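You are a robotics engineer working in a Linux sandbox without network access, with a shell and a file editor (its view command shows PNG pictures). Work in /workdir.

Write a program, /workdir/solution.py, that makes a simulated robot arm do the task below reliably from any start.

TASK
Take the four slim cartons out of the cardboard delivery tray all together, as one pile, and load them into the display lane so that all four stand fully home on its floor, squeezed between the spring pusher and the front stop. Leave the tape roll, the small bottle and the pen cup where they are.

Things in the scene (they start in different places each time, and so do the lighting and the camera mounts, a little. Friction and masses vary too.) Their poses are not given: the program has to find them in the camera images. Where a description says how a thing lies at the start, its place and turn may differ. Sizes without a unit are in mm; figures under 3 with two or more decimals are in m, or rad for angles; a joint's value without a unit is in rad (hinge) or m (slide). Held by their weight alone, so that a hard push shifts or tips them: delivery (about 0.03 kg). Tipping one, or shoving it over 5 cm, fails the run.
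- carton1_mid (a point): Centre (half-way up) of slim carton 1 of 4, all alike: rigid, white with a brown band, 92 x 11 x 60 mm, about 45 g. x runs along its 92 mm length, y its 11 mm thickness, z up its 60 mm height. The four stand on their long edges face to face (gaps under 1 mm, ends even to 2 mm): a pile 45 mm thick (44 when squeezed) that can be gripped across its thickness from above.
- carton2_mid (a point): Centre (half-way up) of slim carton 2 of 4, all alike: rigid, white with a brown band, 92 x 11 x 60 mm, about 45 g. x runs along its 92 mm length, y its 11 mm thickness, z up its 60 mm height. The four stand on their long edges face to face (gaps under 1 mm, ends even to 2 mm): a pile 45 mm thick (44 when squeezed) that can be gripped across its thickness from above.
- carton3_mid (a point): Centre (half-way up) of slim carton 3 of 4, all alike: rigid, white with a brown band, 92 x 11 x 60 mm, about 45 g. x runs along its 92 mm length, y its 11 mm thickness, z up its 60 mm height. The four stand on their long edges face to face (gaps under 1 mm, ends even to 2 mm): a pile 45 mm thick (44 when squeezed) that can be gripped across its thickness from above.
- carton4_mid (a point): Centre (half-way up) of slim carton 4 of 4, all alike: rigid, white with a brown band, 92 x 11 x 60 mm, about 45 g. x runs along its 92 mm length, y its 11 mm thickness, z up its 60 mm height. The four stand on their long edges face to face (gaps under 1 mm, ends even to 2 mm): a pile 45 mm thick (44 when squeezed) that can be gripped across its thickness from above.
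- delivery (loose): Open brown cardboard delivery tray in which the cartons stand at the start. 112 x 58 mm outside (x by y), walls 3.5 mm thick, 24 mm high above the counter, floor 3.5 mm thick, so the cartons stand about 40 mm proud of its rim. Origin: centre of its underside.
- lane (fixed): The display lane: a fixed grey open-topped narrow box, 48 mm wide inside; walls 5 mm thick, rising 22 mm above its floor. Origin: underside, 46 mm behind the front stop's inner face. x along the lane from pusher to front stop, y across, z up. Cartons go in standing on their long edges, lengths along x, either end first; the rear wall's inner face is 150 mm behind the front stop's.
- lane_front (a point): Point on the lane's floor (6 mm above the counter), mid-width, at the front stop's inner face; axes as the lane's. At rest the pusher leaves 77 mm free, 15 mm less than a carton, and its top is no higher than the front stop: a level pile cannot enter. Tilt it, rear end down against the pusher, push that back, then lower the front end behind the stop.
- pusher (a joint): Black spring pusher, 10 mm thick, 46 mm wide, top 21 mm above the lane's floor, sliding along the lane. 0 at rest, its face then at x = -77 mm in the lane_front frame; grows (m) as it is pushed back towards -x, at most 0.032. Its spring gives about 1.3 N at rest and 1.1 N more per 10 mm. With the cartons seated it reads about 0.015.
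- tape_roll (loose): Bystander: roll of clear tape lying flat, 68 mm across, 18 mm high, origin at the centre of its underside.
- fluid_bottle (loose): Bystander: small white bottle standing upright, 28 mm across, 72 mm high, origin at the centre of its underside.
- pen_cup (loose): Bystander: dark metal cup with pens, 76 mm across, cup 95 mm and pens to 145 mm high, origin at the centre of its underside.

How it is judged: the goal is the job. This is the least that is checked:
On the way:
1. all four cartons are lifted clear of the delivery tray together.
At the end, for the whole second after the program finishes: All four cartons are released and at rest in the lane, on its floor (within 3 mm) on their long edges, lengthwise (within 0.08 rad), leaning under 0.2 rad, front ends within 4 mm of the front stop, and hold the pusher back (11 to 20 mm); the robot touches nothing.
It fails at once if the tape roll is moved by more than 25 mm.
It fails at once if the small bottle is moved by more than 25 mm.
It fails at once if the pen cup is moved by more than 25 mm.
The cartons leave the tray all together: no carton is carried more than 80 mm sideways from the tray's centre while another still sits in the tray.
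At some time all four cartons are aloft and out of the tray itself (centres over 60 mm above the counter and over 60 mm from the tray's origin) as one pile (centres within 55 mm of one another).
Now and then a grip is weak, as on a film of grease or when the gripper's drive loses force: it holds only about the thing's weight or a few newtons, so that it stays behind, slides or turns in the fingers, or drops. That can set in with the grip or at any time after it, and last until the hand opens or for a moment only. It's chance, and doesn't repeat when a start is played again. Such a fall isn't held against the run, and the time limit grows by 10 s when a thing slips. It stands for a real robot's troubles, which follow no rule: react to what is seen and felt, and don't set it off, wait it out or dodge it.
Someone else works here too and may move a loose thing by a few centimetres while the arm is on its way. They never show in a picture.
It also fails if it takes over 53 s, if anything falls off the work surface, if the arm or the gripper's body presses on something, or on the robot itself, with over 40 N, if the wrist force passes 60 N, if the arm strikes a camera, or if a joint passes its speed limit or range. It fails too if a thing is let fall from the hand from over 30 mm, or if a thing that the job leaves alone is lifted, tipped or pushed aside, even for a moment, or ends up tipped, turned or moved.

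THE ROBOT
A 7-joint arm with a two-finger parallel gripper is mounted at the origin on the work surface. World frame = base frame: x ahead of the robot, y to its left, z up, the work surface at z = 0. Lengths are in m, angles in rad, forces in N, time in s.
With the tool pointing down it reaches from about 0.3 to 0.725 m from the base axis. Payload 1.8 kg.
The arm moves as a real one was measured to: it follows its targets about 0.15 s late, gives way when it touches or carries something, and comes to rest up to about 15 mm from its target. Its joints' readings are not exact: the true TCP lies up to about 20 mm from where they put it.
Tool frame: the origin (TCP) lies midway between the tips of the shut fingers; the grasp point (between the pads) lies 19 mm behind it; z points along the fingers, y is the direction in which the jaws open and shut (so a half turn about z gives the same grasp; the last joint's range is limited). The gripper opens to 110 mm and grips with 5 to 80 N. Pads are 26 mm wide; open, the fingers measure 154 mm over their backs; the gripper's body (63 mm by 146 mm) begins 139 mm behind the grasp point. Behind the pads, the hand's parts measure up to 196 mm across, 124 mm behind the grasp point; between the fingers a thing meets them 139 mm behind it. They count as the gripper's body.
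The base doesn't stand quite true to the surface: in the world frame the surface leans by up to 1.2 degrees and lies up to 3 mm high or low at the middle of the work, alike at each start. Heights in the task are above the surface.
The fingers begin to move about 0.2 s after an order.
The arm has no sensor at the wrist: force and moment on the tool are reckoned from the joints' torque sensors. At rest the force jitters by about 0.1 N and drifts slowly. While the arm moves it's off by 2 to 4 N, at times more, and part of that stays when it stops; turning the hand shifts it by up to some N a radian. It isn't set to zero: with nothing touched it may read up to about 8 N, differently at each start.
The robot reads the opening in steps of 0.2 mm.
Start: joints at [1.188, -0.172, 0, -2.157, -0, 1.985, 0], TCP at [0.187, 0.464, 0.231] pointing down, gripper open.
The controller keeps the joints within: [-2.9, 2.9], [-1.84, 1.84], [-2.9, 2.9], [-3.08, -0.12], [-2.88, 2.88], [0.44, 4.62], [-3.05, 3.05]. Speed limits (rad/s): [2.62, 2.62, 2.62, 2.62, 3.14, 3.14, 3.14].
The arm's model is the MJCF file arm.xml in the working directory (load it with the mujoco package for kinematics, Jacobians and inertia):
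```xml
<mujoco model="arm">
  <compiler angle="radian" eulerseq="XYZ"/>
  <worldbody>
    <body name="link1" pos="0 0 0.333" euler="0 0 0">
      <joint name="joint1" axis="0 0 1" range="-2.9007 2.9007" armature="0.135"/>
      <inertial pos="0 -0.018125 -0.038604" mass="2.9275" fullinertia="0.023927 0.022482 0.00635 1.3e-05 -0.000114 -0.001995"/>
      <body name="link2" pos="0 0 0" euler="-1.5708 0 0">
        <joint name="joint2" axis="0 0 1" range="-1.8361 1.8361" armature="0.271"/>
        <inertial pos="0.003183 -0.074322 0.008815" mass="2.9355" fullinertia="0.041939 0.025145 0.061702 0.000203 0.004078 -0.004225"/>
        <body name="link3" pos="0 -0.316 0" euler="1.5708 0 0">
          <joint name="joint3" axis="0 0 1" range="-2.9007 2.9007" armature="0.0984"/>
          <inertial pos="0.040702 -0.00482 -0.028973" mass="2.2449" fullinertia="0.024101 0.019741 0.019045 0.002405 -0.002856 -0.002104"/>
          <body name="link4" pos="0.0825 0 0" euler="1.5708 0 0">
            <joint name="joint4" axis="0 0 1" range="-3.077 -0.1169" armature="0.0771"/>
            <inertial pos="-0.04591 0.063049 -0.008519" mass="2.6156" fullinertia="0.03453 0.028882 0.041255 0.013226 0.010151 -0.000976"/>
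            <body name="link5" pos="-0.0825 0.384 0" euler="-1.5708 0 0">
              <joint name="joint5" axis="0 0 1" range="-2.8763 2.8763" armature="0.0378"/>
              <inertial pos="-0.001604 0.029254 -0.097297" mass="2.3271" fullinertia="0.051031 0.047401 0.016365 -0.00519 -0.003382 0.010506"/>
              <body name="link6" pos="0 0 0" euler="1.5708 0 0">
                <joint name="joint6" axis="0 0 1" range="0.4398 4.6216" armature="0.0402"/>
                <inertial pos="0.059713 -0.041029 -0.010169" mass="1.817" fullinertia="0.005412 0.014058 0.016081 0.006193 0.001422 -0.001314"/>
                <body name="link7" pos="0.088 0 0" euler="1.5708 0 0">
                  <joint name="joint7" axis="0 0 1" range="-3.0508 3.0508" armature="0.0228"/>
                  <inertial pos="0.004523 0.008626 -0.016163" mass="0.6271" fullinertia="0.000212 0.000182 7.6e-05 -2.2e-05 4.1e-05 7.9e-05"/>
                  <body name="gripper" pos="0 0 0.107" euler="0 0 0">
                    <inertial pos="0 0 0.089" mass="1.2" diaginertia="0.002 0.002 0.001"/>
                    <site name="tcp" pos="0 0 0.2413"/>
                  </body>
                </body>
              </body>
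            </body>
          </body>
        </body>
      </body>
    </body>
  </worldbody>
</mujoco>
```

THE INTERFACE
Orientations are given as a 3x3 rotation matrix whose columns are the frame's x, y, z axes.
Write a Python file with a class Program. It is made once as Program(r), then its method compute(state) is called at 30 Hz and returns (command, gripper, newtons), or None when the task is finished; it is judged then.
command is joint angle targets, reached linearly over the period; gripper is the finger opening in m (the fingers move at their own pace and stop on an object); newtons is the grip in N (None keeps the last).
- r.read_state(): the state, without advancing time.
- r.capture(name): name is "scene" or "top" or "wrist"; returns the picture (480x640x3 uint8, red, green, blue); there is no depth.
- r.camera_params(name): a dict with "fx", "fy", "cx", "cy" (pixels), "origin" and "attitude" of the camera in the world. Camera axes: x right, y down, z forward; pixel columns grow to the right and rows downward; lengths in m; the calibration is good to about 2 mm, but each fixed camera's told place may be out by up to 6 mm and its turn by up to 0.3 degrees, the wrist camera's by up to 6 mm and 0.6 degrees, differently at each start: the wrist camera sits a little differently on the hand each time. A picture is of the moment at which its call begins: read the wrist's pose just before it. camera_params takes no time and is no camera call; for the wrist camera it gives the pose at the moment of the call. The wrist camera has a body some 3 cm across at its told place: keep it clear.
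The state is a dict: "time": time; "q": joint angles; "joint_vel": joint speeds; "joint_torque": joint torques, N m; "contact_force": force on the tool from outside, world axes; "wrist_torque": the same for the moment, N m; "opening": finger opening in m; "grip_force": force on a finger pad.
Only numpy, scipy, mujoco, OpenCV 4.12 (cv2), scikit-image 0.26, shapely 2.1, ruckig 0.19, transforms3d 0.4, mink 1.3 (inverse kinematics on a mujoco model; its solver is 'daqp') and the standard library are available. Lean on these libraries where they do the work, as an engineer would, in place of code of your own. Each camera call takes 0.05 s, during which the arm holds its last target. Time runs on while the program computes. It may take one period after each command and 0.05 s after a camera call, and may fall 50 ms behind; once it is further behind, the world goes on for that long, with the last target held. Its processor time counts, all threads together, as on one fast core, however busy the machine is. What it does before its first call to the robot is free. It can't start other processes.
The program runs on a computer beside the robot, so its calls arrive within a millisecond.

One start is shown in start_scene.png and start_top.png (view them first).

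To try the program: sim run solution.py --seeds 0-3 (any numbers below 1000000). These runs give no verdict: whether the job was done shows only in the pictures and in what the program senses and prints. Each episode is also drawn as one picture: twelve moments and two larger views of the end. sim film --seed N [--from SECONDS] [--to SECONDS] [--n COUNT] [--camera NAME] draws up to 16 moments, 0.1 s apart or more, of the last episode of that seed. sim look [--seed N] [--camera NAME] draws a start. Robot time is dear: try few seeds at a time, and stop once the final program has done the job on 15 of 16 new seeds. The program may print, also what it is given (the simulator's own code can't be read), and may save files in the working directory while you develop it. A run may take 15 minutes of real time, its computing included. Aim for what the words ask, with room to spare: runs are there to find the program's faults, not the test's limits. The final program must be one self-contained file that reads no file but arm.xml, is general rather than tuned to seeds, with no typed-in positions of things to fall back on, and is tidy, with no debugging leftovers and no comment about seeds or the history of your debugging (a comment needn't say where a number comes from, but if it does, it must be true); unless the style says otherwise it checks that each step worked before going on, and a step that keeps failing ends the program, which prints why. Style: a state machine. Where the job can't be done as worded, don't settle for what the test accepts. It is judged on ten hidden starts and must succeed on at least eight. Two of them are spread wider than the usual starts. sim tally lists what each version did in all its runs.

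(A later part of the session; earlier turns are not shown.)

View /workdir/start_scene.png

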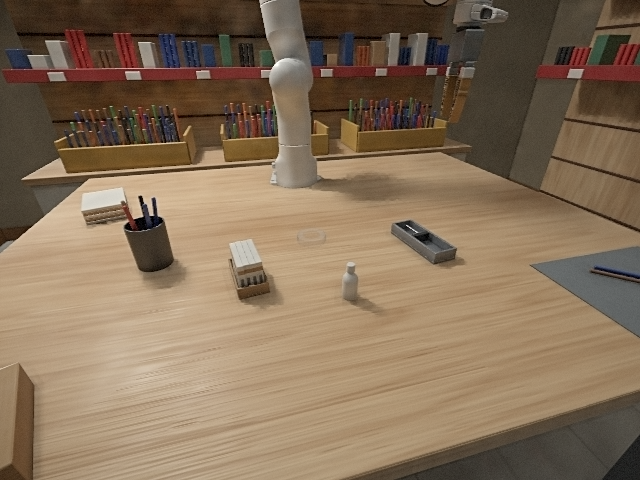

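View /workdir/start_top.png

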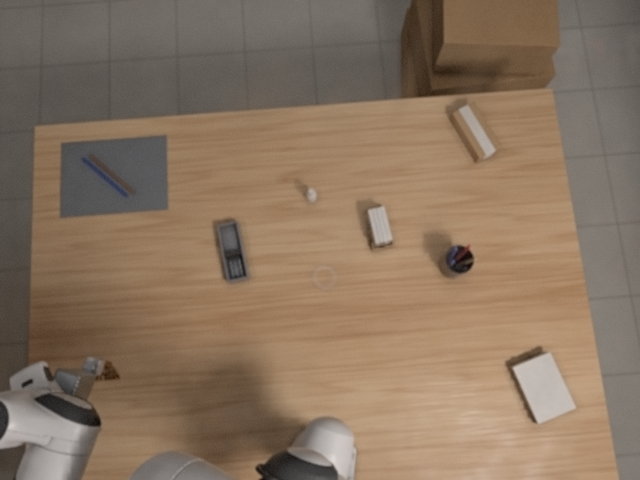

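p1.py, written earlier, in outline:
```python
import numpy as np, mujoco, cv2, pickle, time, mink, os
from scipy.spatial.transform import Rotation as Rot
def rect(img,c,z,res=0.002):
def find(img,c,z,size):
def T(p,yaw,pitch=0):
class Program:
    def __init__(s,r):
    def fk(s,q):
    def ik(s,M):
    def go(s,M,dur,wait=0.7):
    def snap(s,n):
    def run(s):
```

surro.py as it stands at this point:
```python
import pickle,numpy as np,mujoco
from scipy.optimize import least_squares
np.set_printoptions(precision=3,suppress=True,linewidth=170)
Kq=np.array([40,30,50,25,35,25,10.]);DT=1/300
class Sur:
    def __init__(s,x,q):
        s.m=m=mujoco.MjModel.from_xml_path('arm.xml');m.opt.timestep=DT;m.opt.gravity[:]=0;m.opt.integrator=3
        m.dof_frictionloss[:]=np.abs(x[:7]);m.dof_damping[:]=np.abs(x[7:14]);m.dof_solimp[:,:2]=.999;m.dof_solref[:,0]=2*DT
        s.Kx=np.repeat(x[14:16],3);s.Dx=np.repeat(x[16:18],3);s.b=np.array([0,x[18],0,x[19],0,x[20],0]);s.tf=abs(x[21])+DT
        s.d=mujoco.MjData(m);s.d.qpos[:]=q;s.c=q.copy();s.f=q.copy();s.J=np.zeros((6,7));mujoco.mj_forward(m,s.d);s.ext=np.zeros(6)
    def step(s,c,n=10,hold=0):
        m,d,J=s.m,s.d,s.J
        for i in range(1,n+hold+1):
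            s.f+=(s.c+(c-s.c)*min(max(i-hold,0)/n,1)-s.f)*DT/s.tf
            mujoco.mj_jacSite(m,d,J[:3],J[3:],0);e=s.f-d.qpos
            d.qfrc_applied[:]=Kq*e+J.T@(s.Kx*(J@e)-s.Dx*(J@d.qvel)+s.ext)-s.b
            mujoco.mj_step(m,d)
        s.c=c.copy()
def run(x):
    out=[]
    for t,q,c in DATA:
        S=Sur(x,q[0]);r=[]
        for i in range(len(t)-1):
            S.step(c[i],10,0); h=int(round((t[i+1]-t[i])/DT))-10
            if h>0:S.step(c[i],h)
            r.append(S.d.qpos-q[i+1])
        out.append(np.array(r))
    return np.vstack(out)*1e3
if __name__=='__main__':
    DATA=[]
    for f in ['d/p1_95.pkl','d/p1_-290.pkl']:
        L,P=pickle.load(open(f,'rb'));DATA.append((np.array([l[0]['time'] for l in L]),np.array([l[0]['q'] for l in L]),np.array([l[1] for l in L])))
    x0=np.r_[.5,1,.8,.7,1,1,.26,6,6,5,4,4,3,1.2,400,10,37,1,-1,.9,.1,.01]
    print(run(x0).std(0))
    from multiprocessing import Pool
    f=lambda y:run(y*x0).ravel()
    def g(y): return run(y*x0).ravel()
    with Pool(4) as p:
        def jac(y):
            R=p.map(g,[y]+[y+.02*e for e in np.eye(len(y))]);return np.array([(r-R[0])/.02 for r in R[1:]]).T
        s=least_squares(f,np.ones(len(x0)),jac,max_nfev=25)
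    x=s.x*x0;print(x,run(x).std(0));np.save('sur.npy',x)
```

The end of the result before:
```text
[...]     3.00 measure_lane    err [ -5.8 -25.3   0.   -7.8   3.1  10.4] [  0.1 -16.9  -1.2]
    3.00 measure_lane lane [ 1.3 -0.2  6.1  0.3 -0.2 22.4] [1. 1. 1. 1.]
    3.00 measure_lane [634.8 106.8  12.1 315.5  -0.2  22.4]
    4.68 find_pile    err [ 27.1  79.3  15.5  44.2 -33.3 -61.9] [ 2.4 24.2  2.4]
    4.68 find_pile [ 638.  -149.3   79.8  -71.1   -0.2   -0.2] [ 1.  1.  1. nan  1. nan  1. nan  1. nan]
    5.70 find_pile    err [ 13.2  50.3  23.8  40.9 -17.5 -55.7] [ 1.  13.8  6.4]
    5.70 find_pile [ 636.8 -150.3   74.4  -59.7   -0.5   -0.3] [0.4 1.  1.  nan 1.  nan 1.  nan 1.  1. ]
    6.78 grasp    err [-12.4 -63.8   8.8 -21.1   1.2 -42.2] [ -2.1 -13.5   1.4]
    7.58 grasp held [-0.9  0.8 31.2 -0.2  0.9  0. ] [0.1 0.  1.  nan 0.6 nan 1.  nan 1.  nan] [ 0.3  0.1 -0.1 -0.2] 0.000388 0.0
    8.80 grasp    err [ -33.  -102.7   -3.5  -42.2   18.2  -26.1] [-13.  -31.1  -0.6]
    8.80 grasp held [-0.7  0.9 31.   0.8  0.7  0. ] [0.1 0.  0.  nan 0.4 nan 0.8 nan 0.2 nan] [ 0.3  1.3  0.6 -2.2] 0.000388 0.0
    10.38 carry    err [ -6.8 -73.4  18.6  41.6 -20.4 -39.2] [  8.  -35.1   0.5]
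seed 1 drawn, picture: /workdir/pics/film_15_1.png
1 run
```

```bash
cd /workdir; cat > p2.py <<'E'
from p1 import *
import p1
class Program(p1.Program):
    def run(s):
        rng=np.random.default_rng(0)
        for p,y in (([.4,.3,.25],.2),([.62,0,.22],-.3)):
            yield from s.go(T(p,y),2,.3); q0=s.q.copy()
            f=np.array([.3,.55,.9,1.4,2.1,3.0]);ph=rng.uniform(0,6.28,(6,7));fj=f[:,None]*rng.uniform(.85,1.15,(6,7));A=np.array([.016,.012,.01,.008,.006,.004])[:,None]*[1,1,1,1.2,2,2,2.5]
            for i in range(210):
                t=i/30; s.q=q0+min(t,1,7-t)*(A*np.sin(6.283*fj*t+ph)).sum(0); yield
            for j in range(7):
                s.q=q0.copy();s.q[j]+=.03*[1,1,1,1,2,2,2][j]
                for i in range(12): yield
        pickle.dump((s.log,[]),open('d/p2.pkl','wb'))
E
cat p1.py > p2full.py; sed -e '1,2d' -e 's/p1.Program/Program/' p2.py >> p2full.py; sim run p2full.py --seeds 1
python - <<'E'
import pickle,numpy as np
np.set_printoptions(precision=3,suppress=True,linewidth=190)
L,_=pickle.load(open('d/p2.pkl','rb'))
for i in range(277,365):
    st,c=L[i];print(i,((c-L[277][0]['q'])*1e3).round(0),((st['q']-L[277][0]['q'])*1e3).round(1),st['joint_vel'].round(2))
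E
```

```text
seed 1: ran (25.5 s)
  peaks (forces smoothed over 0.04 s; joint_speed as a share of its limit): {'wrist_N': 5.31, 'joint_speed': 0.23}
  printed:
    2.3 err [ 4.8162  3.5425 -5.744 ] [ 11.6548   4.1134 -12.343  -14.3624  -0.0005  35.2289 -23.5568] [-4.4577 -2.5389 -0.6939]
    14.4 err [ 0.1113  0.751  -2.7828] [ 13.052  -12.5173 -13.2066 -27.4339   3.4192  28.4377  10.1667] [-6.7121 -0.8459 -0.8519]
seed 1 drawn, picture: /workdir/pics/film_16_1.png
1 run
277 [  1.  -7.   2.  -3.  12.   5. -20.] [0. 0. 0. 0. 0. 0. 0.] [-0.03 -0.06 -0.   -0.    0.    0.    0.  ]
278 [  2.  -7.   2.  -4.  11.   4. -21.] [-0.5 -1.7  0.   0.  -0.   0.   0. ] [-0.   -0.04  0.   -0.    0.   -0.   -0.  ]
279 [ 33.  -7.   2.  -5.  11.   3. -21.] [-0.5 -2.7  0.1  0.  -0.   0.   0. ] [-0.   -0.02  0.01  0.   -0.    0.   -0.  ]
280 [ 33.  -7.   2.  -5.  11.   3. -21.] [-0.5 -3.1  0.5  0.   0.   0.  -0. ] [ 0.    0.    0.01  0.   -0.    0.   -0.  ]
281 [ 33.  -7.   2.  -5.  11.   3. -21.] [-0.5 -3.   1.1 -0.   0.   0.  -0.1] [ 0.    0.    0.02 -0.01 -0.   -0.   -0.01]
282 [ 33.  -7.   2.  -5.  11.   3. -21.] [ 0.4 -3.   2.  -0.2  0.   0.  -1. ] [ 0.06 -0.    0.01 -0.   -0.   -0.   -0.05]
283 [ 33.  -7.   2.  -5.  11.   3. -21.] [ 4.6 -3.   2.3 -0.2  0.   0.  -3.1] [ 0.17 -0.    0.02 -0.    0.    0.   -0.04]
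284 [ 33.  -7.   2.  -5.  11.   3. -21.] [11.  -3.   3.1 -0.3 -0.   0.  -3.3] [ 0.2  -0.    0.04 -0.    0.   -0.    0.  ]
285 [ 33.  -7.   2.  -5.  11.   3. -21.] [17.6 -3.   4.7 -0.4  0.   0.  -3.3] [ 0.19 -0.    0.06 -0.    0.    0.    0.  ]
286 [ 33.  -7.   2.  -5.  11.   3. -21.] [23.4 -3.1  6.6 -0.4 -0.   0.  -3.3] [ 0.16  0.    0.06 -0.    0.    0.   -0.  ]
287 [ 33.  -7.   2.  -5.  11.   3. -21.] [27.9 -3.   8.2 -0.5 -0.   0.  -3.3] [ 0.11  0.    0.04 -0.    0.   -0.   -0.  ]
288 [ 33.  -7.   2.  -5.  11.   3. -21.] [31.  -3.   9.2 -0.6  0.   0.  -3.3] [ 0.07  0.    0.02 -0.   -0.   -0.   -0.  ]
289 [ 33.  -7.   2.  -5.  11.   3. -21.] [32.7 -3.   9.5 -0.6  0.   0.  -3.3] [ 0.03  0.   -0.   -0.    0.    0.    0.  ]
290 [ 33.  -7.   2.  -5.  11.   3. -21.] [33.  -3.   9.5 -0.7  0.   0.  -3.3] [-0.01  0.   -0.01 -0.   -0.01  0.    0.  ]
291 [  3.  23.   2.  -5.  11.   3. -21.] [33.  -3.   8.9 -0.7  0.   0.  -3.3] [-0.   -0.   -0.02 -0.   -0.    0.   -0.  ]
292 [  3.  23.   2.  -5.  11.   3. -21.] [32.9 -3.   8.2 -0.7  0.  -0.  -3.3] [-0.   -0.   -0.02 -0.   -0.   -0.    0.  ]
293 [  3.  23.   2.  -5.  11.   3. -21.] [33.  -3.   7.5 -0.7 -0.  -0.  -3.3] [ 0.   -0.   -0.02 -0.   -0.   -0.    0.  ]
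294 [  3.  23.   2.  -5.  11.   3. -21.] [32.2 -2.7  6.7 -1.2 -0.   0.  -3.3] [-0.06  0.02 -0.01 -0.03  0.    0.01  0.  ]
295 [  3.  23.   2.  -5.  11.   3. -21.] [28.5 -1.2  6.5 -2.8 -0.   0.  -3.3] [-0.16  0.07 -0.01 -0.07 -0.   -0.01 -0.  ]
296 [  3.  23.   2.  -5.  11.   3. -21.] [22.6  1.8  5.9 -5.4 -0.   0.  -3.3] [-0.19  0.11 -0.04 -0.08 -0.   -0.   -0.  ]
297 [  3.  23.   2.  -5.  11.   3. -21.] [16.6  6.1  4.5 -7.8  0.  -0.  -3.8] [-0.18  0.14 -0.05 -0.06 -0.   -0.   -0.03]
298 [  3.  23.   2.  -5.  11.   3. -21.] [11.2 10.9  2.9 -9.3 -0.   0.  -5.1] [-0.15  0.15 -0.05 -0.03 -0.   -0.   -0.04]
299 [  3.  23.   2.  -5.  11.   3. -21.] [ 7.  15.9  1.4 -9.8 -0.   0.  -6.5] [-0.11  0.15 -0.04  0.    0.    0.   -0.04]
300 [  3.  23.   2.  -5.  11.   3. -21.] [ 4.1 20.3  0.5 -9.8 -0.   0.  -7.4] [-0.07  0.12 -0.02 -0.   -0.   -0.01 -0.01]
301 [  3.  23.   2.  -5.  11.   3. -21.] [ 2.4 23.7  0.2 -9.8  0.   0.  -7.5] [-0.03  0.08  0.    0.    0.    0.    0.  ]
302 [  3.  23.   2.  -5.  11.   3. -21.] [ 2.  25.8  0.2 -9.8  0.   0.  -7.5] [ 0.    0.05  0.01  0.    0.    0.   -0.  ]
303 [  3.  -7.  32.  -5.  11.   3. -21.] [ 2.  26.8  0.6 -9.8  0.   0.  -7.5] [ 0.    0.01  0.02 -0.   -0.   -0.01 -0.  ]
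304 [  3.  -7.  32.  -5.  11.   3. -21.] [ 2.  26.9  1.1 -9.8  0.   0.  -7.5] [ 0.   -0.01  0.02  0.    0.    0.    0.  ]
305 [  3.  -7.  32.  -5.  11.   3. -21.] [ 2.  26.8  1.6 -9.5  0.   0.  -7.5] [ 0.    0.    0.01  0.01  0.   -0.   -0.  ]
306 [  3.  -7.  32.  -5.  11.   3. -21.] [ 2.2 26.5  2.9 -8.8 -0.   0.  -7.6] [ 0.   -0.01  0.06  0.04 -0.   -0.01 -0.  ]
307 [  3.  -7.  32.  -5.  11.   3. -21.] [ 2.2 25.1  6.9 -6.9  0.   0.  -8. ] [ 0.   -0.07  0.17  0.08  0.    0.01 -0.  ]
308 [  3.  -7.  32.  -5.  11.   3. -21.] [ 2.2 22.3 13.5 -4.1  0.  -0.  -8. ] [ 0.   -0.11  0.22  0.09  0.    0.   -0.  ]
309 [  3.  -7.  32.  -5.  11.   3. -21.] [ 2.5 18.4 20.8 -1.5 -0.   0.  -8. ] [ 0.02 -0.13  0.22  0.07  0.    0.   -0.  ]
310 [  3.  -7.  32.  -5.  11.   3. -21.] [ 3.1 13.8 27.2  0.3  0.   0.  -8. ] [ 0.03 -0.14  0.17  0.04  0.    0.   -0.  ]
311 [  3.  -7.  32.  -5.  11.   3. -21.] [ 4.   9.  32.1  0.9 -0.   0.  -8. ] [ 0.02 -0.14  0.12  0.   -0.    0.   -0.  ]
312 [  3.  -7.  32.  -5.  11.   3. -21.] [ 4.6  4.7 35.3  0.9 -0.   0.  -8. ] [ 0.01 -0.12  0.07  0.   -0.    0.01 -0.  ]
313 [  3.  -7.  32.  -5.  11.   3. -21.] [ 4.7  1.3 37.   0.9  0.   0.  -8. ] [-0.   -0.09  0.03 -0.   -0.   -0.01  0.  ]
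314 [  3.  -7.  32.  -5.  11.   3. -21.] [ 4.7 -0.9 37.3  0.9  0.  -0.  -8. ] [-0.   -0.05 -0.01 -0.   -0.01  0.    0.  ]
315 [  3.  -7.   2.  25.  11.   3. -21.] [ 4.7 -2.1 36.8  0.9  0.   0.  -8. ] [-0.   -0.02 -0.02  0.   -0.    0.01  0.  ]
316 [  3.  -7.   2.  25.  11.   3. -21.] [ 4.7 -2.3 36.3  0.9  0.   0.  -8. ] [-0.    0.01 -0.02 -0.   -0.   -0.    0.  ]
317 [  3.  -7.   2.  25.  11.   3. -21.] [ 4.7 -2.2 35.7  0.7  0.   0.  -8. ] [-0.   -0.   -0.01 -0.01 -0.   -0.    0.  ]
318 [  3.  -7.   2.  25.  11.   3. -21.] [ 4.5 -2.3 34.5  0.8 -0.   0.  -8. ] [-0.    0.01 -0.06  0.03 -0.   -0.01 -0.  ]
319 [  3.  -7.   2.  25.  11.   3. -21.] [ 4.4 -2.2 30.6  2.9  0.   0.2 -8. ] [-0.   -0.01 -0.17  0.1  -0.    0.01 -0.  ]
320 [  3.  -7.   2.  25.  11.   3. -21.] [ 4.3 -2.4 24.1  7.1  0.   0.2 -8. ] [-0.01 -0.   -0.22  0.14 -0.    0.    0.  ]
321 [  3.  -7.   2.  25.  11.   3. -21.] [ 3.7 -2.5 17.  12.   0.   0.2 -8. ] [-0.03 -0.01 -0.21  0.15 -0.    0.   -0.  ]
322 [  3.  -7.   2.  25.  11.   3. -21.] [ 2.7 -2.6 10.8 16.7  0.   0.2 -8.4] [-0.04 -0.01 -0.17  0.13 -0.    0.   -0.02]
323 [  3.  -7.   2.  25.  11.   3. -21.] [ 1.6 -2.8  6.1 20.4  0.   0.2 -9.2] [-0.03 -0.01 -0.12  0.1  -0.   -0.   -0.02]
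324 [  3.  -7.   2.  25.  11.   3. -21.] [ 0.7 -3.   3.  23.   0.   0.2 -9.6] [-0.02 -0.   -0.07  0.06  0.   -0.    0.  ]
325 [  3.  -7.   2.  25.  11.   3. -21.] [ 0.4 -3.   1.4 24.4 -0.   0.2 -9.6] [-0.   -0.   -0.03  0.03  0.   -0.    0.  ]
326 [  3.  -7.   2.  25.  11.   3. -21.] [ 0.4 -3.   1.1 24.8  0.   0.2 -9.6] [ 0.01  0.    0.01 -0.    0.    0.    0.  ]
327 [  3.  -7.   2.  -5.  71.   3. -21.] [ 0.4 -3.1  1.6 24.8  0.   0.2 -9.6] [ 0.    0.    0.02  0.    0.    0.   -0.  ]
328 [  3.  -7.   2.  -5.  71.   3. -21.] [ 0.4 -3.1  2.2 24.8 -0.   0.2 -9.6] [ 0.   -0.    0.02  0.    0.    0.    0.  ]
329 [  3.  -7.   2.  -5.  71.   3. -21.] [ 0.4 -3.   2.9 24.8 -0.   0.2 -9.6] [ 0.    0.    0.02 -0.    0.   -0.01  0.  ]
330 [  3.  -7.   2.  -5.  71.   3. -21.] [ 0.4 -2.9  3.4 24.1  2.2  0.2 -9.5] [ 0.   -0.01  0.01 -0.05  0.21  0.01  0.  ]
331 [  3.  -7.   2.  -5.  71.   3. -21.] [ 0.4 -2.9  3.5 21.  14.1  0.2 -9.6] [ 0.    0.01  0.01 -0.14  0.42  0.01 -0.  ]
332 [  3.  -7.   2.  -5.  71.   3. -21.] [ 0.5 -2.8  4.  15.6 26.7  0.2 -9.6] [ 0.    0.01  0.02 -0.18  0.33  0.01  0.  ]
333 [  3.  -7.   2.  -5.  71.   3. -21.] [ 0.6 -2.6  4.6  9.7 35.8  0.2 -9.6] [ 0.01  0.01  0.02 -0.18  0.22  0.01  0.  ]
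334 [  3.  -7.   2.  -5.  71.   3. -21.] [ 0.8 -2.3  5.1  4.3 41.7  0.2 -9.6] [ 0.01  0.01  0.01 -0.15  0.14  0.   -0.  ]
335 [  3.  -7.   2.  -5.  71.   3. -21.] [ 0.9 -2.   5.4  0.1 45.5  0.2 -9.6] [ 0.    0.01  0.01 -0.1   0.09  0.   -0.  ]
336 [  3.  -7.   2.  -5.  71.   3. -21.] [ 0.9 -1.8  5.5 -2.5 47.9  0.2 -9.6] [-0.    0.   -0.   -0.06  0.06  0.   -0.  ]
337 [  3.  -7.   2.  -5.  71.   3. -21.] [ 1.  -1.7  5.5 -3.9 49.3  0.2 -9.6] [ 0.   -0.   -0.   -0.02  0.03  0.    0.  ]
338 [  3.  -7.   2.  -5.  71.   3. -21.] [ 0.9 -1.7  5.5 -4.2 50.1  0.2 -9.5] [-0.   -0.    0.    0.    0.02  0.01  0.  ]
339 [  3.  -7.   2.  -5.  11.  63. -21.] [ 1.  -1.7  5.5 -4.2 50.8  0.2 -9.6] [-0.    0.   -0.   -0.    0.02 -0.    0.  ]
340 [  3.  -7.   2.  -5.  11.  63. -21.] [ 1.  -1.7  5.5 -4.2 51.2  0.2 -9.6] [ 0.   -0.    0.   -0.    0.01 -0.    0.  ]
341 [  3.  -7.   2.  -5.  11.  63. -21.] [ 0.9 -1.7  5.5 -4.2 51.5  0.2 -9.5] [-0.   -0.   -0.    0.    0.01  0.   -0.  ]
342 [  3.  -7.   2.  -5.  11.  63. -21.] [ 0.9 -1.8  5.5 -4.1 51.2  1.8 -9.6] [ 0.    0.    0.   -0.01 -0.05  0.14  0.  ]
343 [  3.  -7.   2.  -5.  11.  63. -21.] [ 1.  -1.7  5.5 -4.1 45.2 11.3 -9.6] [-0.   -0.01 -0.01  0.   -0.23  0.39  0.  ]
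344 [  3.  -7.   2.  -5.  11.  63. -21.] [ 0.9 -1.8  5.2 -3.9 37.9 23.9 -9.6] [-0.    0.   -0.01  0.01 -0.2   0.36 -0.  ]
345 [  3.  -7.   2.  -5.  11.  63. -21.] [ 0.9 -1.8  4.9 -3.6 32.4 34.3 -9.6] [-0.   -0.   -0.01  0.01 -0.14  0.26  0.  ]
346 [  3.  -7.   2.  -5.  11.  63. -21.] [ 0.9 -1.7  4.7 -3.3 28.6 41.1 -9.6] [-0.   -0.   -0.    0.01 -0.09  0.16 -0.  ]
347 [  3.  -7.   2.  -5.  11.  63. -21.] [ 0.9 -1.7  4.7 -3.3 26.2 45.2 -9.6] [ 0.    0.    0.   -0.   -0.06  0.09 -0.  ]
348 [  3.  -7.   2.  -5.  11.  63. -21.] [ 0.9 -1.8  4.7 -3.3 24.8 47.2 -9.6] [-0.   -0.   -0.    0.   -0.03  0.03  0.  ]
349 [  3.  -7.   2.  -5.  11.  63. -21.] [ 1.  -1.7  4.7 -3.3 23.8 47.9 -9.6] [ 0.   -0.    0.   -0.   -0.02  0.01 -0.  ]
350 [  3.  -7.   2.  -5.  11.  63. -21.] [ 0.9 -1.7  4.7 -3.3 23.2 48.1 -9.5] [-0.    0.   -0.    0.   -0.01 -0.   -0.  ]
351 [ 3. -7.  2. -5. 11.  3. 39.] [ 0.9 -1.7  4.7 -3.3 22.8 48.1 -9.6] [ 0.   -0.   -0.    0.   -0.01  0.    0.  ]
352 [ 3. -7.  2. -5. 11.  3. 39.] [ 0.9 -1.7  4.7 -3.3 22.5 48.1 -9.6] [ 0.    0.   -0.   -0.   -0.01 -0.    0.  ]
353 [ 3. -7.  2. -5. 11.  3. 39.] [ 0.9 -1.7  4.7 -3.3 22.4 48.1 -9.6] [-0. -0. -0. -0. -0. -0. -0.]
354 [ 3. -7.  2. -5. 11.  3. 39.] [ 0.9 -1.7  4.7 -3.4 22.3 47.9 -9.4] [-0.   -0.   -0.   -0.01  0.   -0.02  0.04]
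355 [ 3. -7.  2. -5. 11.  3. 39.] [ 0.9 -1.7  4.6 -3.5 22.3 43.5 -4.9] [-0.    0.   -0.   -0.   -0.   -0.2   0.17]
356 [ 3. -7.  2. -5. 11.  3. 39.] [ 0.9 -1.8  4.6 -4.  22.3 37.   0.3] [ 0.   -0.    0.   -0.02  0.   -0.19  0.14]
357 [ 3. -7.  2. -5. 11.  3. 39.] [ 0.9 -1.7  4.6 -4.8 22.3 31.7  4.4] [ 0.   -0.   -0.   -0.03 -0.   -0.13  0.1 ]
358 [ 3. -7.  2. -5. 11.  3. 39.] [ 0.9 -1.7  4.6 -5.8 22.3 28.4  7.3] [ 0.    0.   -0.   -0.03  0.   -0.07  0.07]
359 [ 3. -7.  2. -5. 11.  3. 39.] [ 0.9 -1.8  4.6 -6.6 22.3 26.6  9.4] [ 0.   -0.   -0.   -0.02  0.   -0.04  0.05]
360 [ 3. -7.  2. -5. 11.  3. 39.] [ 0.9 -1.8  4.6 -7.2 22.3 25.8 10.9] [-0.   -0.   -0.   -0.01 -0.   -0.02  0.04]
361 [ 3. -7.  2. -5. 11.  3. 39.] [ 0.9 -1.7  4.6 -7.4 22.3 25.4 12. ] [ 0.   -0.    0.   -0.   -0.   -0.01  0.03]
362 [ 3. -7.  2. -5. 11.  3. 39.] [ 0.9 -1.7  4.6 -7.4 22.3 25.3 12.8] [-0.   -0.   -0.   -0.    0.    0.    0.02]
363 [ 3. -7.  2. -5. 11.  3. 39.] [ 0.9 -1.7  4.6 -7.4 22.3 25.3 13.4] [-0.    0.    0.   -0.    0.   -0.    0.01]
364 [ 3. -7.  2. -5. 11.  3. 39.] [ 0.9 -1.8  4.6 -7.4 22.3 25.3 13.8] [-0.   -0.   -0.    0.    0.    0.    0.01]
```

```bash
cd /workdir; cat > surro.py <<'E'
import pickle,numpy as np,mujoco
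from scipy.optimize import least_squares
np.set_printoptions(precision=3,suppress=True,linewidth=170)
DT=1/300
class Sur:
    def __init__(s,x,q):
        s.m=m=mujoco.MjModel.from_xml_path('arm.xml');m.opt.timestep=DT;m.opt.gravity[:]=0;m.opt.integrator=3
        m.dof_frictionloss[:]=np.abs(x[:7]);m.dof_damping[:]=np.abs(x[7:14]);m.dof_solimp[:,:2]=.999;m.dof_solref[:,0]=2*DT
        s.Kx=np.repeat(x[14:16],3);s.Dx=np.repeat(x[16:18],3);s.mb=x[18];s.b=np.array([0,x[19],0,x[20],0,0,0]);s.dl=abs(x[21])/DT;s.Kq=x[22:29]
        s.d=mujoco.MjData(m);s.d.qpos[:]=q;s.c=q.copy();s.buf=[q.copy()]*60;s.J=np.zeros((6,7));mujoco.mj_forward(m,s.d);s.ext=np.zeros(6);s.t=0
    def step(s,c,n=10):
        m,d,J=s.m,s.d,s.J;k=int(s.dl);a=s.dl-k
        for i in range(1,n+1):
            s.buf.append(s.c+(c-s.c)*i/n);f=s.buf[-1-k]*(1-a)+s.buf[-2-k]*a
            mujoco.mj_jacSite(m,d,J[:3],J[3:],0);e=f-d.qpos
            d.qfrc_applied[:]=s.Kq*e+J.T@(s.Kx*(J@e)-s.Dx*(J@d.qvel)+s.ext)-s.b+J[2]*s.mb
            mujoco.mj_step(m,d);s.t+=DT
        s.c=c.copy()
def run(x):
    out=[]
    for t,q,c in DATA:
        S=Sur(x,q[0]);r=[]
        for i in range(len(t)-1):
            S.step(c[i],10); h=int(round((t[i+1]-t[i])/DT))-10
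            if h>0:S.step(c[i],h)
            r.append(S.d.qpos-q[i+1])
        out.append(np.array(r))
    return np.vstack(out)*1e3
if __name__=='__main__':
    DATA=[]
    for f in ['d/p2.pkl','d/p1_95.pkl','d/p1_-290.pkl']:
        L,P=pickle.load(open(f,'rb'));DATA.append((np.array([l[0]['time'] for l in L]),np.array([l[0]['q'] for l in L]),np.array([l[1] for l in L])))
    x0=np.r_[.5,1,.6,.7,1,1,.3,4,6,5,5,3,2,1,400,15,37,2,-1,-.6,.6,.075,40,30,50,25,35,25,10]
    print(run(x0).std(0))
    from multiprocessing import Pool
    def g(y): return np.r_[run(y*x0).ravel(),(y[22:]-1)*30]
    with Pool(4) as p:
        def jac(y):
            R=p.map(g,[y]+[y+.02*e for e in np.eye(len(y))]);return np.array([(r-R[0])/.02 for r in R[1:]]).T
        s=least_squares(g,np.ones(len(x0)),jac,max_nfev=30,loss='soft_l1')
    x=s.x*x0;print(x[:7],x[7:14],x[14:22],x[22:],run(x).std(0),sep='\n');np.save('sur.npy',x)
E
time OMP_NUM_THREADS=1 python surro.py
```

```text
[ 9.34   7.067 10.225  7.474  3.323  4.383  7.134]
[0.975 1.207 1.032 1.383 3.03  2.079 0.575]
[ 7.58   9.046  6.053  9.797 14.33   3.618  1.243]
[654.157  17.724  27.786   2.533  -0.523  -1.282   1.339   0.074]
[ 65.751  48.221  61.853  78.842 161.668  44.426  12.848]
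[1.888 1.381 2.586 3.06  2.145 2.092 2.064]

real	0m54.268s
user	2m54.502s
sys	0m0.340s
```

```bash
cd /workdir; cat > t7.py <<'E'
import pickle,numpy as np,mujoco
np.set_printoptions(precision=2,suppress=True,linewidth=190)
m=mujoco.MjModel.from_xml_path('arm.xml');d=mujoco.MjData(m)
L,_=pickle.load(open('d/p2.pkl','rb'))
t=np.array([l[0]['time'] for l in L]);q=np.array([l[0]['q'] for l in L]);v=np.array([l[0]['joint_vel'] for l in L]);c=np.array([l[1] for l in L]);tq=np.array([l[0]['joint_torque'] for l in L])
a=np.gradient(v,t,axis=0);G=[];ID=[];Js=[]
for i in range(len(t)):
    d.qpos[:]=q[i];d.qvel[:]=v[i];mujoco.mj_forward(m,d);M=np.zeros(7);mujoco.mj_mulM(m,d,M,a[i]);G.append(d.qfrc_bias.copy());ID.append(M)
    J=np.zeros((6,7));mujoco.mj_jacSite(m,d,J[:3],J[3:],0);Js.append(J)
G=np.array(G);ID=np.array(ID)
for sl in (slice(75,362),slice(440,725)):
  J=Js[sl.start+50];print('K nominal\n',np.diag([40,30,50,25,35,25,10])+J.T@np.diag([400]*3+[15]*3)@J)
  for dl in (.06,.075,.09):
    e=np.array([np.interp(t-dl,t+1/30,c[:,j]) for j in range(7)]).T-q
    R=[];W=[]
    for j in range(7):
        k=np.zeros(len(t),bool);k[sl]=1;k&=abs(v[:,j])>.02
        A=np.c_[e,v[:,j],np.sign(v[:,j]),np.ones(len(t))][k];A2=np.c_[e,v,np.sign(v[:,j]),np.ones(len(t))][k]
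        w=np.linalg.lstsq(A2,(tq-G)[k,j],rcond=None)[0];W.append(w);R.append([(A2@w-(tq-G)[k,j]).std(),(tq-G-ID)[k,j].std(),k.sum()])
    print(dl,np.array(R).T)
    if dl==.075:print(np.array(W))
E
python t7.py
```

```text
K nominal
 [[ 151.28    0.12  105.75   -0.11   52.43   -0.39  -15.  ]
 [   0.12  144.18    0.25 -121.72   -0.11  -43.5     0.05]
 [ 105.75    0.25  151.1    -0.27   46.61   -0.42  -14.67]
 [  -0.11 -121.72   -0.27  196.93    0.31   88.43   -0.06]
 [  52.43   -0.11   46.61    0.31   84.77   -0.      5.3 ]
 [  -0.39  -43.5    -0.42   88.43   -0.     91.62   -0.  ]
 [ -15.      0.05  -14.67   -0.06    5.3    -0.     25.  ]]
0.06 [[  0.45   0.36   0.44   0.38   0.07   0.12   0.04]
 [  0.93   1.24   0.85   1.09   0.79   0.92   0.48]
 [129.   147.   136.   165.    92.    81.   107.  ]]
0.075 [[  0.29   0.28   0.27   0.28   0.04   0.1    0.05]
 [  0.93   1.24   0.85   1.09   0.79   0.92   0.48]
 [129.   147.   136.   165.    92.    81.   107.  ]]
[[ 253.1    -4.65  206.62    2.04   30.6    -4.68   -9.76  -15.04    0.22  -10.14    0.5    -2.16    0.69    1.14   -0.07    0.02]
 [ -14.55  260.35    0.77 -160.56   -0.03  -30.56    7.18    1.58  -20.59    0.58    6.72   -0.85    2.66   -2.12    0.04    0.34]
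 [ 226.56  -16.32  268.47    5.18   23.54    3.74   -7.98  -11.63    0.55  -15.47   -0.4    -1.33    1.19    0.99   -0.1    -0.02]
 [  12.41 -164.34    7.52  225.17    2.58   58.55   -1.15   -1.1     7.36    0.2   -14.43    0.34   -4.58    0.11   -0.01    1.34]
 [  22.52   -3.78   21.29    1.64   60.15    1.16    6.84   -0.77    0.33   -0.05   -0.14   -5.7     0.06   -0.58   -0.1    -0.18]
 [  -3.9   -31.92   -1.82   51.     -3.43   48.41    2.11    1.48    2.45    0.04   -3.35    0.44   -3.96   -0.93    0.14    0.71]
 [ -13.97   -3.75  -12.41    3.36    4.19    0.27   23.11    1.76    0.22    1.88   -0.65   -0.39    0.15   -2.6     0.     -0.32]]
0.09 [[  0.47   0.36   0.49   0.55   0.16   0.22   0.05]
 [  0.93   1.24   0.85   1.09   0.79   0.92   0.48]
 [129.   147.   136.   165.    92.    81.   107.  ]]
K nominal
 [[ 217.07    0.05  179.15    0.65   67.79    2.29  -14.99]
 [   0.05  212.25   -0.01 -157.6     1.77  -56.02   -0.27]
 [ 179.15   -0.01  231.98    0.74   72.04    2.39  -14.53]
 [   0.65 -157.6     0.74  200.61   -1.54   90.25    0.31]
 [  67.79    1.77   72.04   -1.54   83.01   -0.      5.79]
 [   2.29  -56.02    2.39   90.25   -0.     91.62   -0.  ]
 [ -14.99   -0.27  -14.53    0.31    5.79   -0.     25.  ]]
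0.06 [[  0.56   0.5    0.58   0.37   0.07   0.11   0.04]
 [  0.98   1.44   0.99   1.03   0.8    0.9    0.5 ]
 [167.   136.   130.   116.   115.   100.   102.  ]]
0.075 [[  0.37   0.28   0.31   0.22   0.05   0.09   0.04]
 [  0.98   1.44   0.99   1.03   0.8    0.9    0.5 ]
 [167.   136.   130.   116.   115.   100.   102.  ]]
[[ 327.28   10.56  270.53  -12.92   35.21  -10.4    -7.09  -18.95   -1.18  -11.15    2.05   -3.14    3.16    0.4     0.05    1.61]
 [  -3.73  339.16    0.56 -223.78   11.79  -41.2    -0.26    0.54  -21.45   -0.58   11.79   -1.33    3.05    0.87    0.07    0.09]
 [ 268.12   12.77  304.63  -14.25   27.84   -6.45  -12.89  -14.48   -1.5   -16.56    1.48   -1.99    1.43    1.39    0.24    1.48]
 [  -8.67 -204.24  -16.81  224.58   -6.4    51.76    6.99    0.22   11.1     2.29  -14.49    0.22   -2.63   -2.56    0.01    1.62]
 [  26.01   -1.35   27.56    0.57   53.17    0.07    5.39   -0.68    0.07   -0.86    0.11   -5.14    0.07   -0.71    0.02   -0.  ]
 [   2.21  -39.53   -3.83   55.75   -3.93   47.7     2.14   -0.47    3.03    0.49   -3.83    0.43   -3.66   -0.93    0.08    0.89]
 [ -19.27   -3.43  -19.79    2.92    8.2     2.42   34.41    2.71    0.49    2.17   -0.36   -1.06   -0.66   -3.86   -0.19   -0.49]]
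0.09 [[  0.52   0.53   0.59   0.47   0.13   0.18   0.06]
 [  0.98   1.44   0.99   1.03   0.8    0.9    0.5 ]
 [167.   136.   130.   116.   115.   100.   102.  ]]
```

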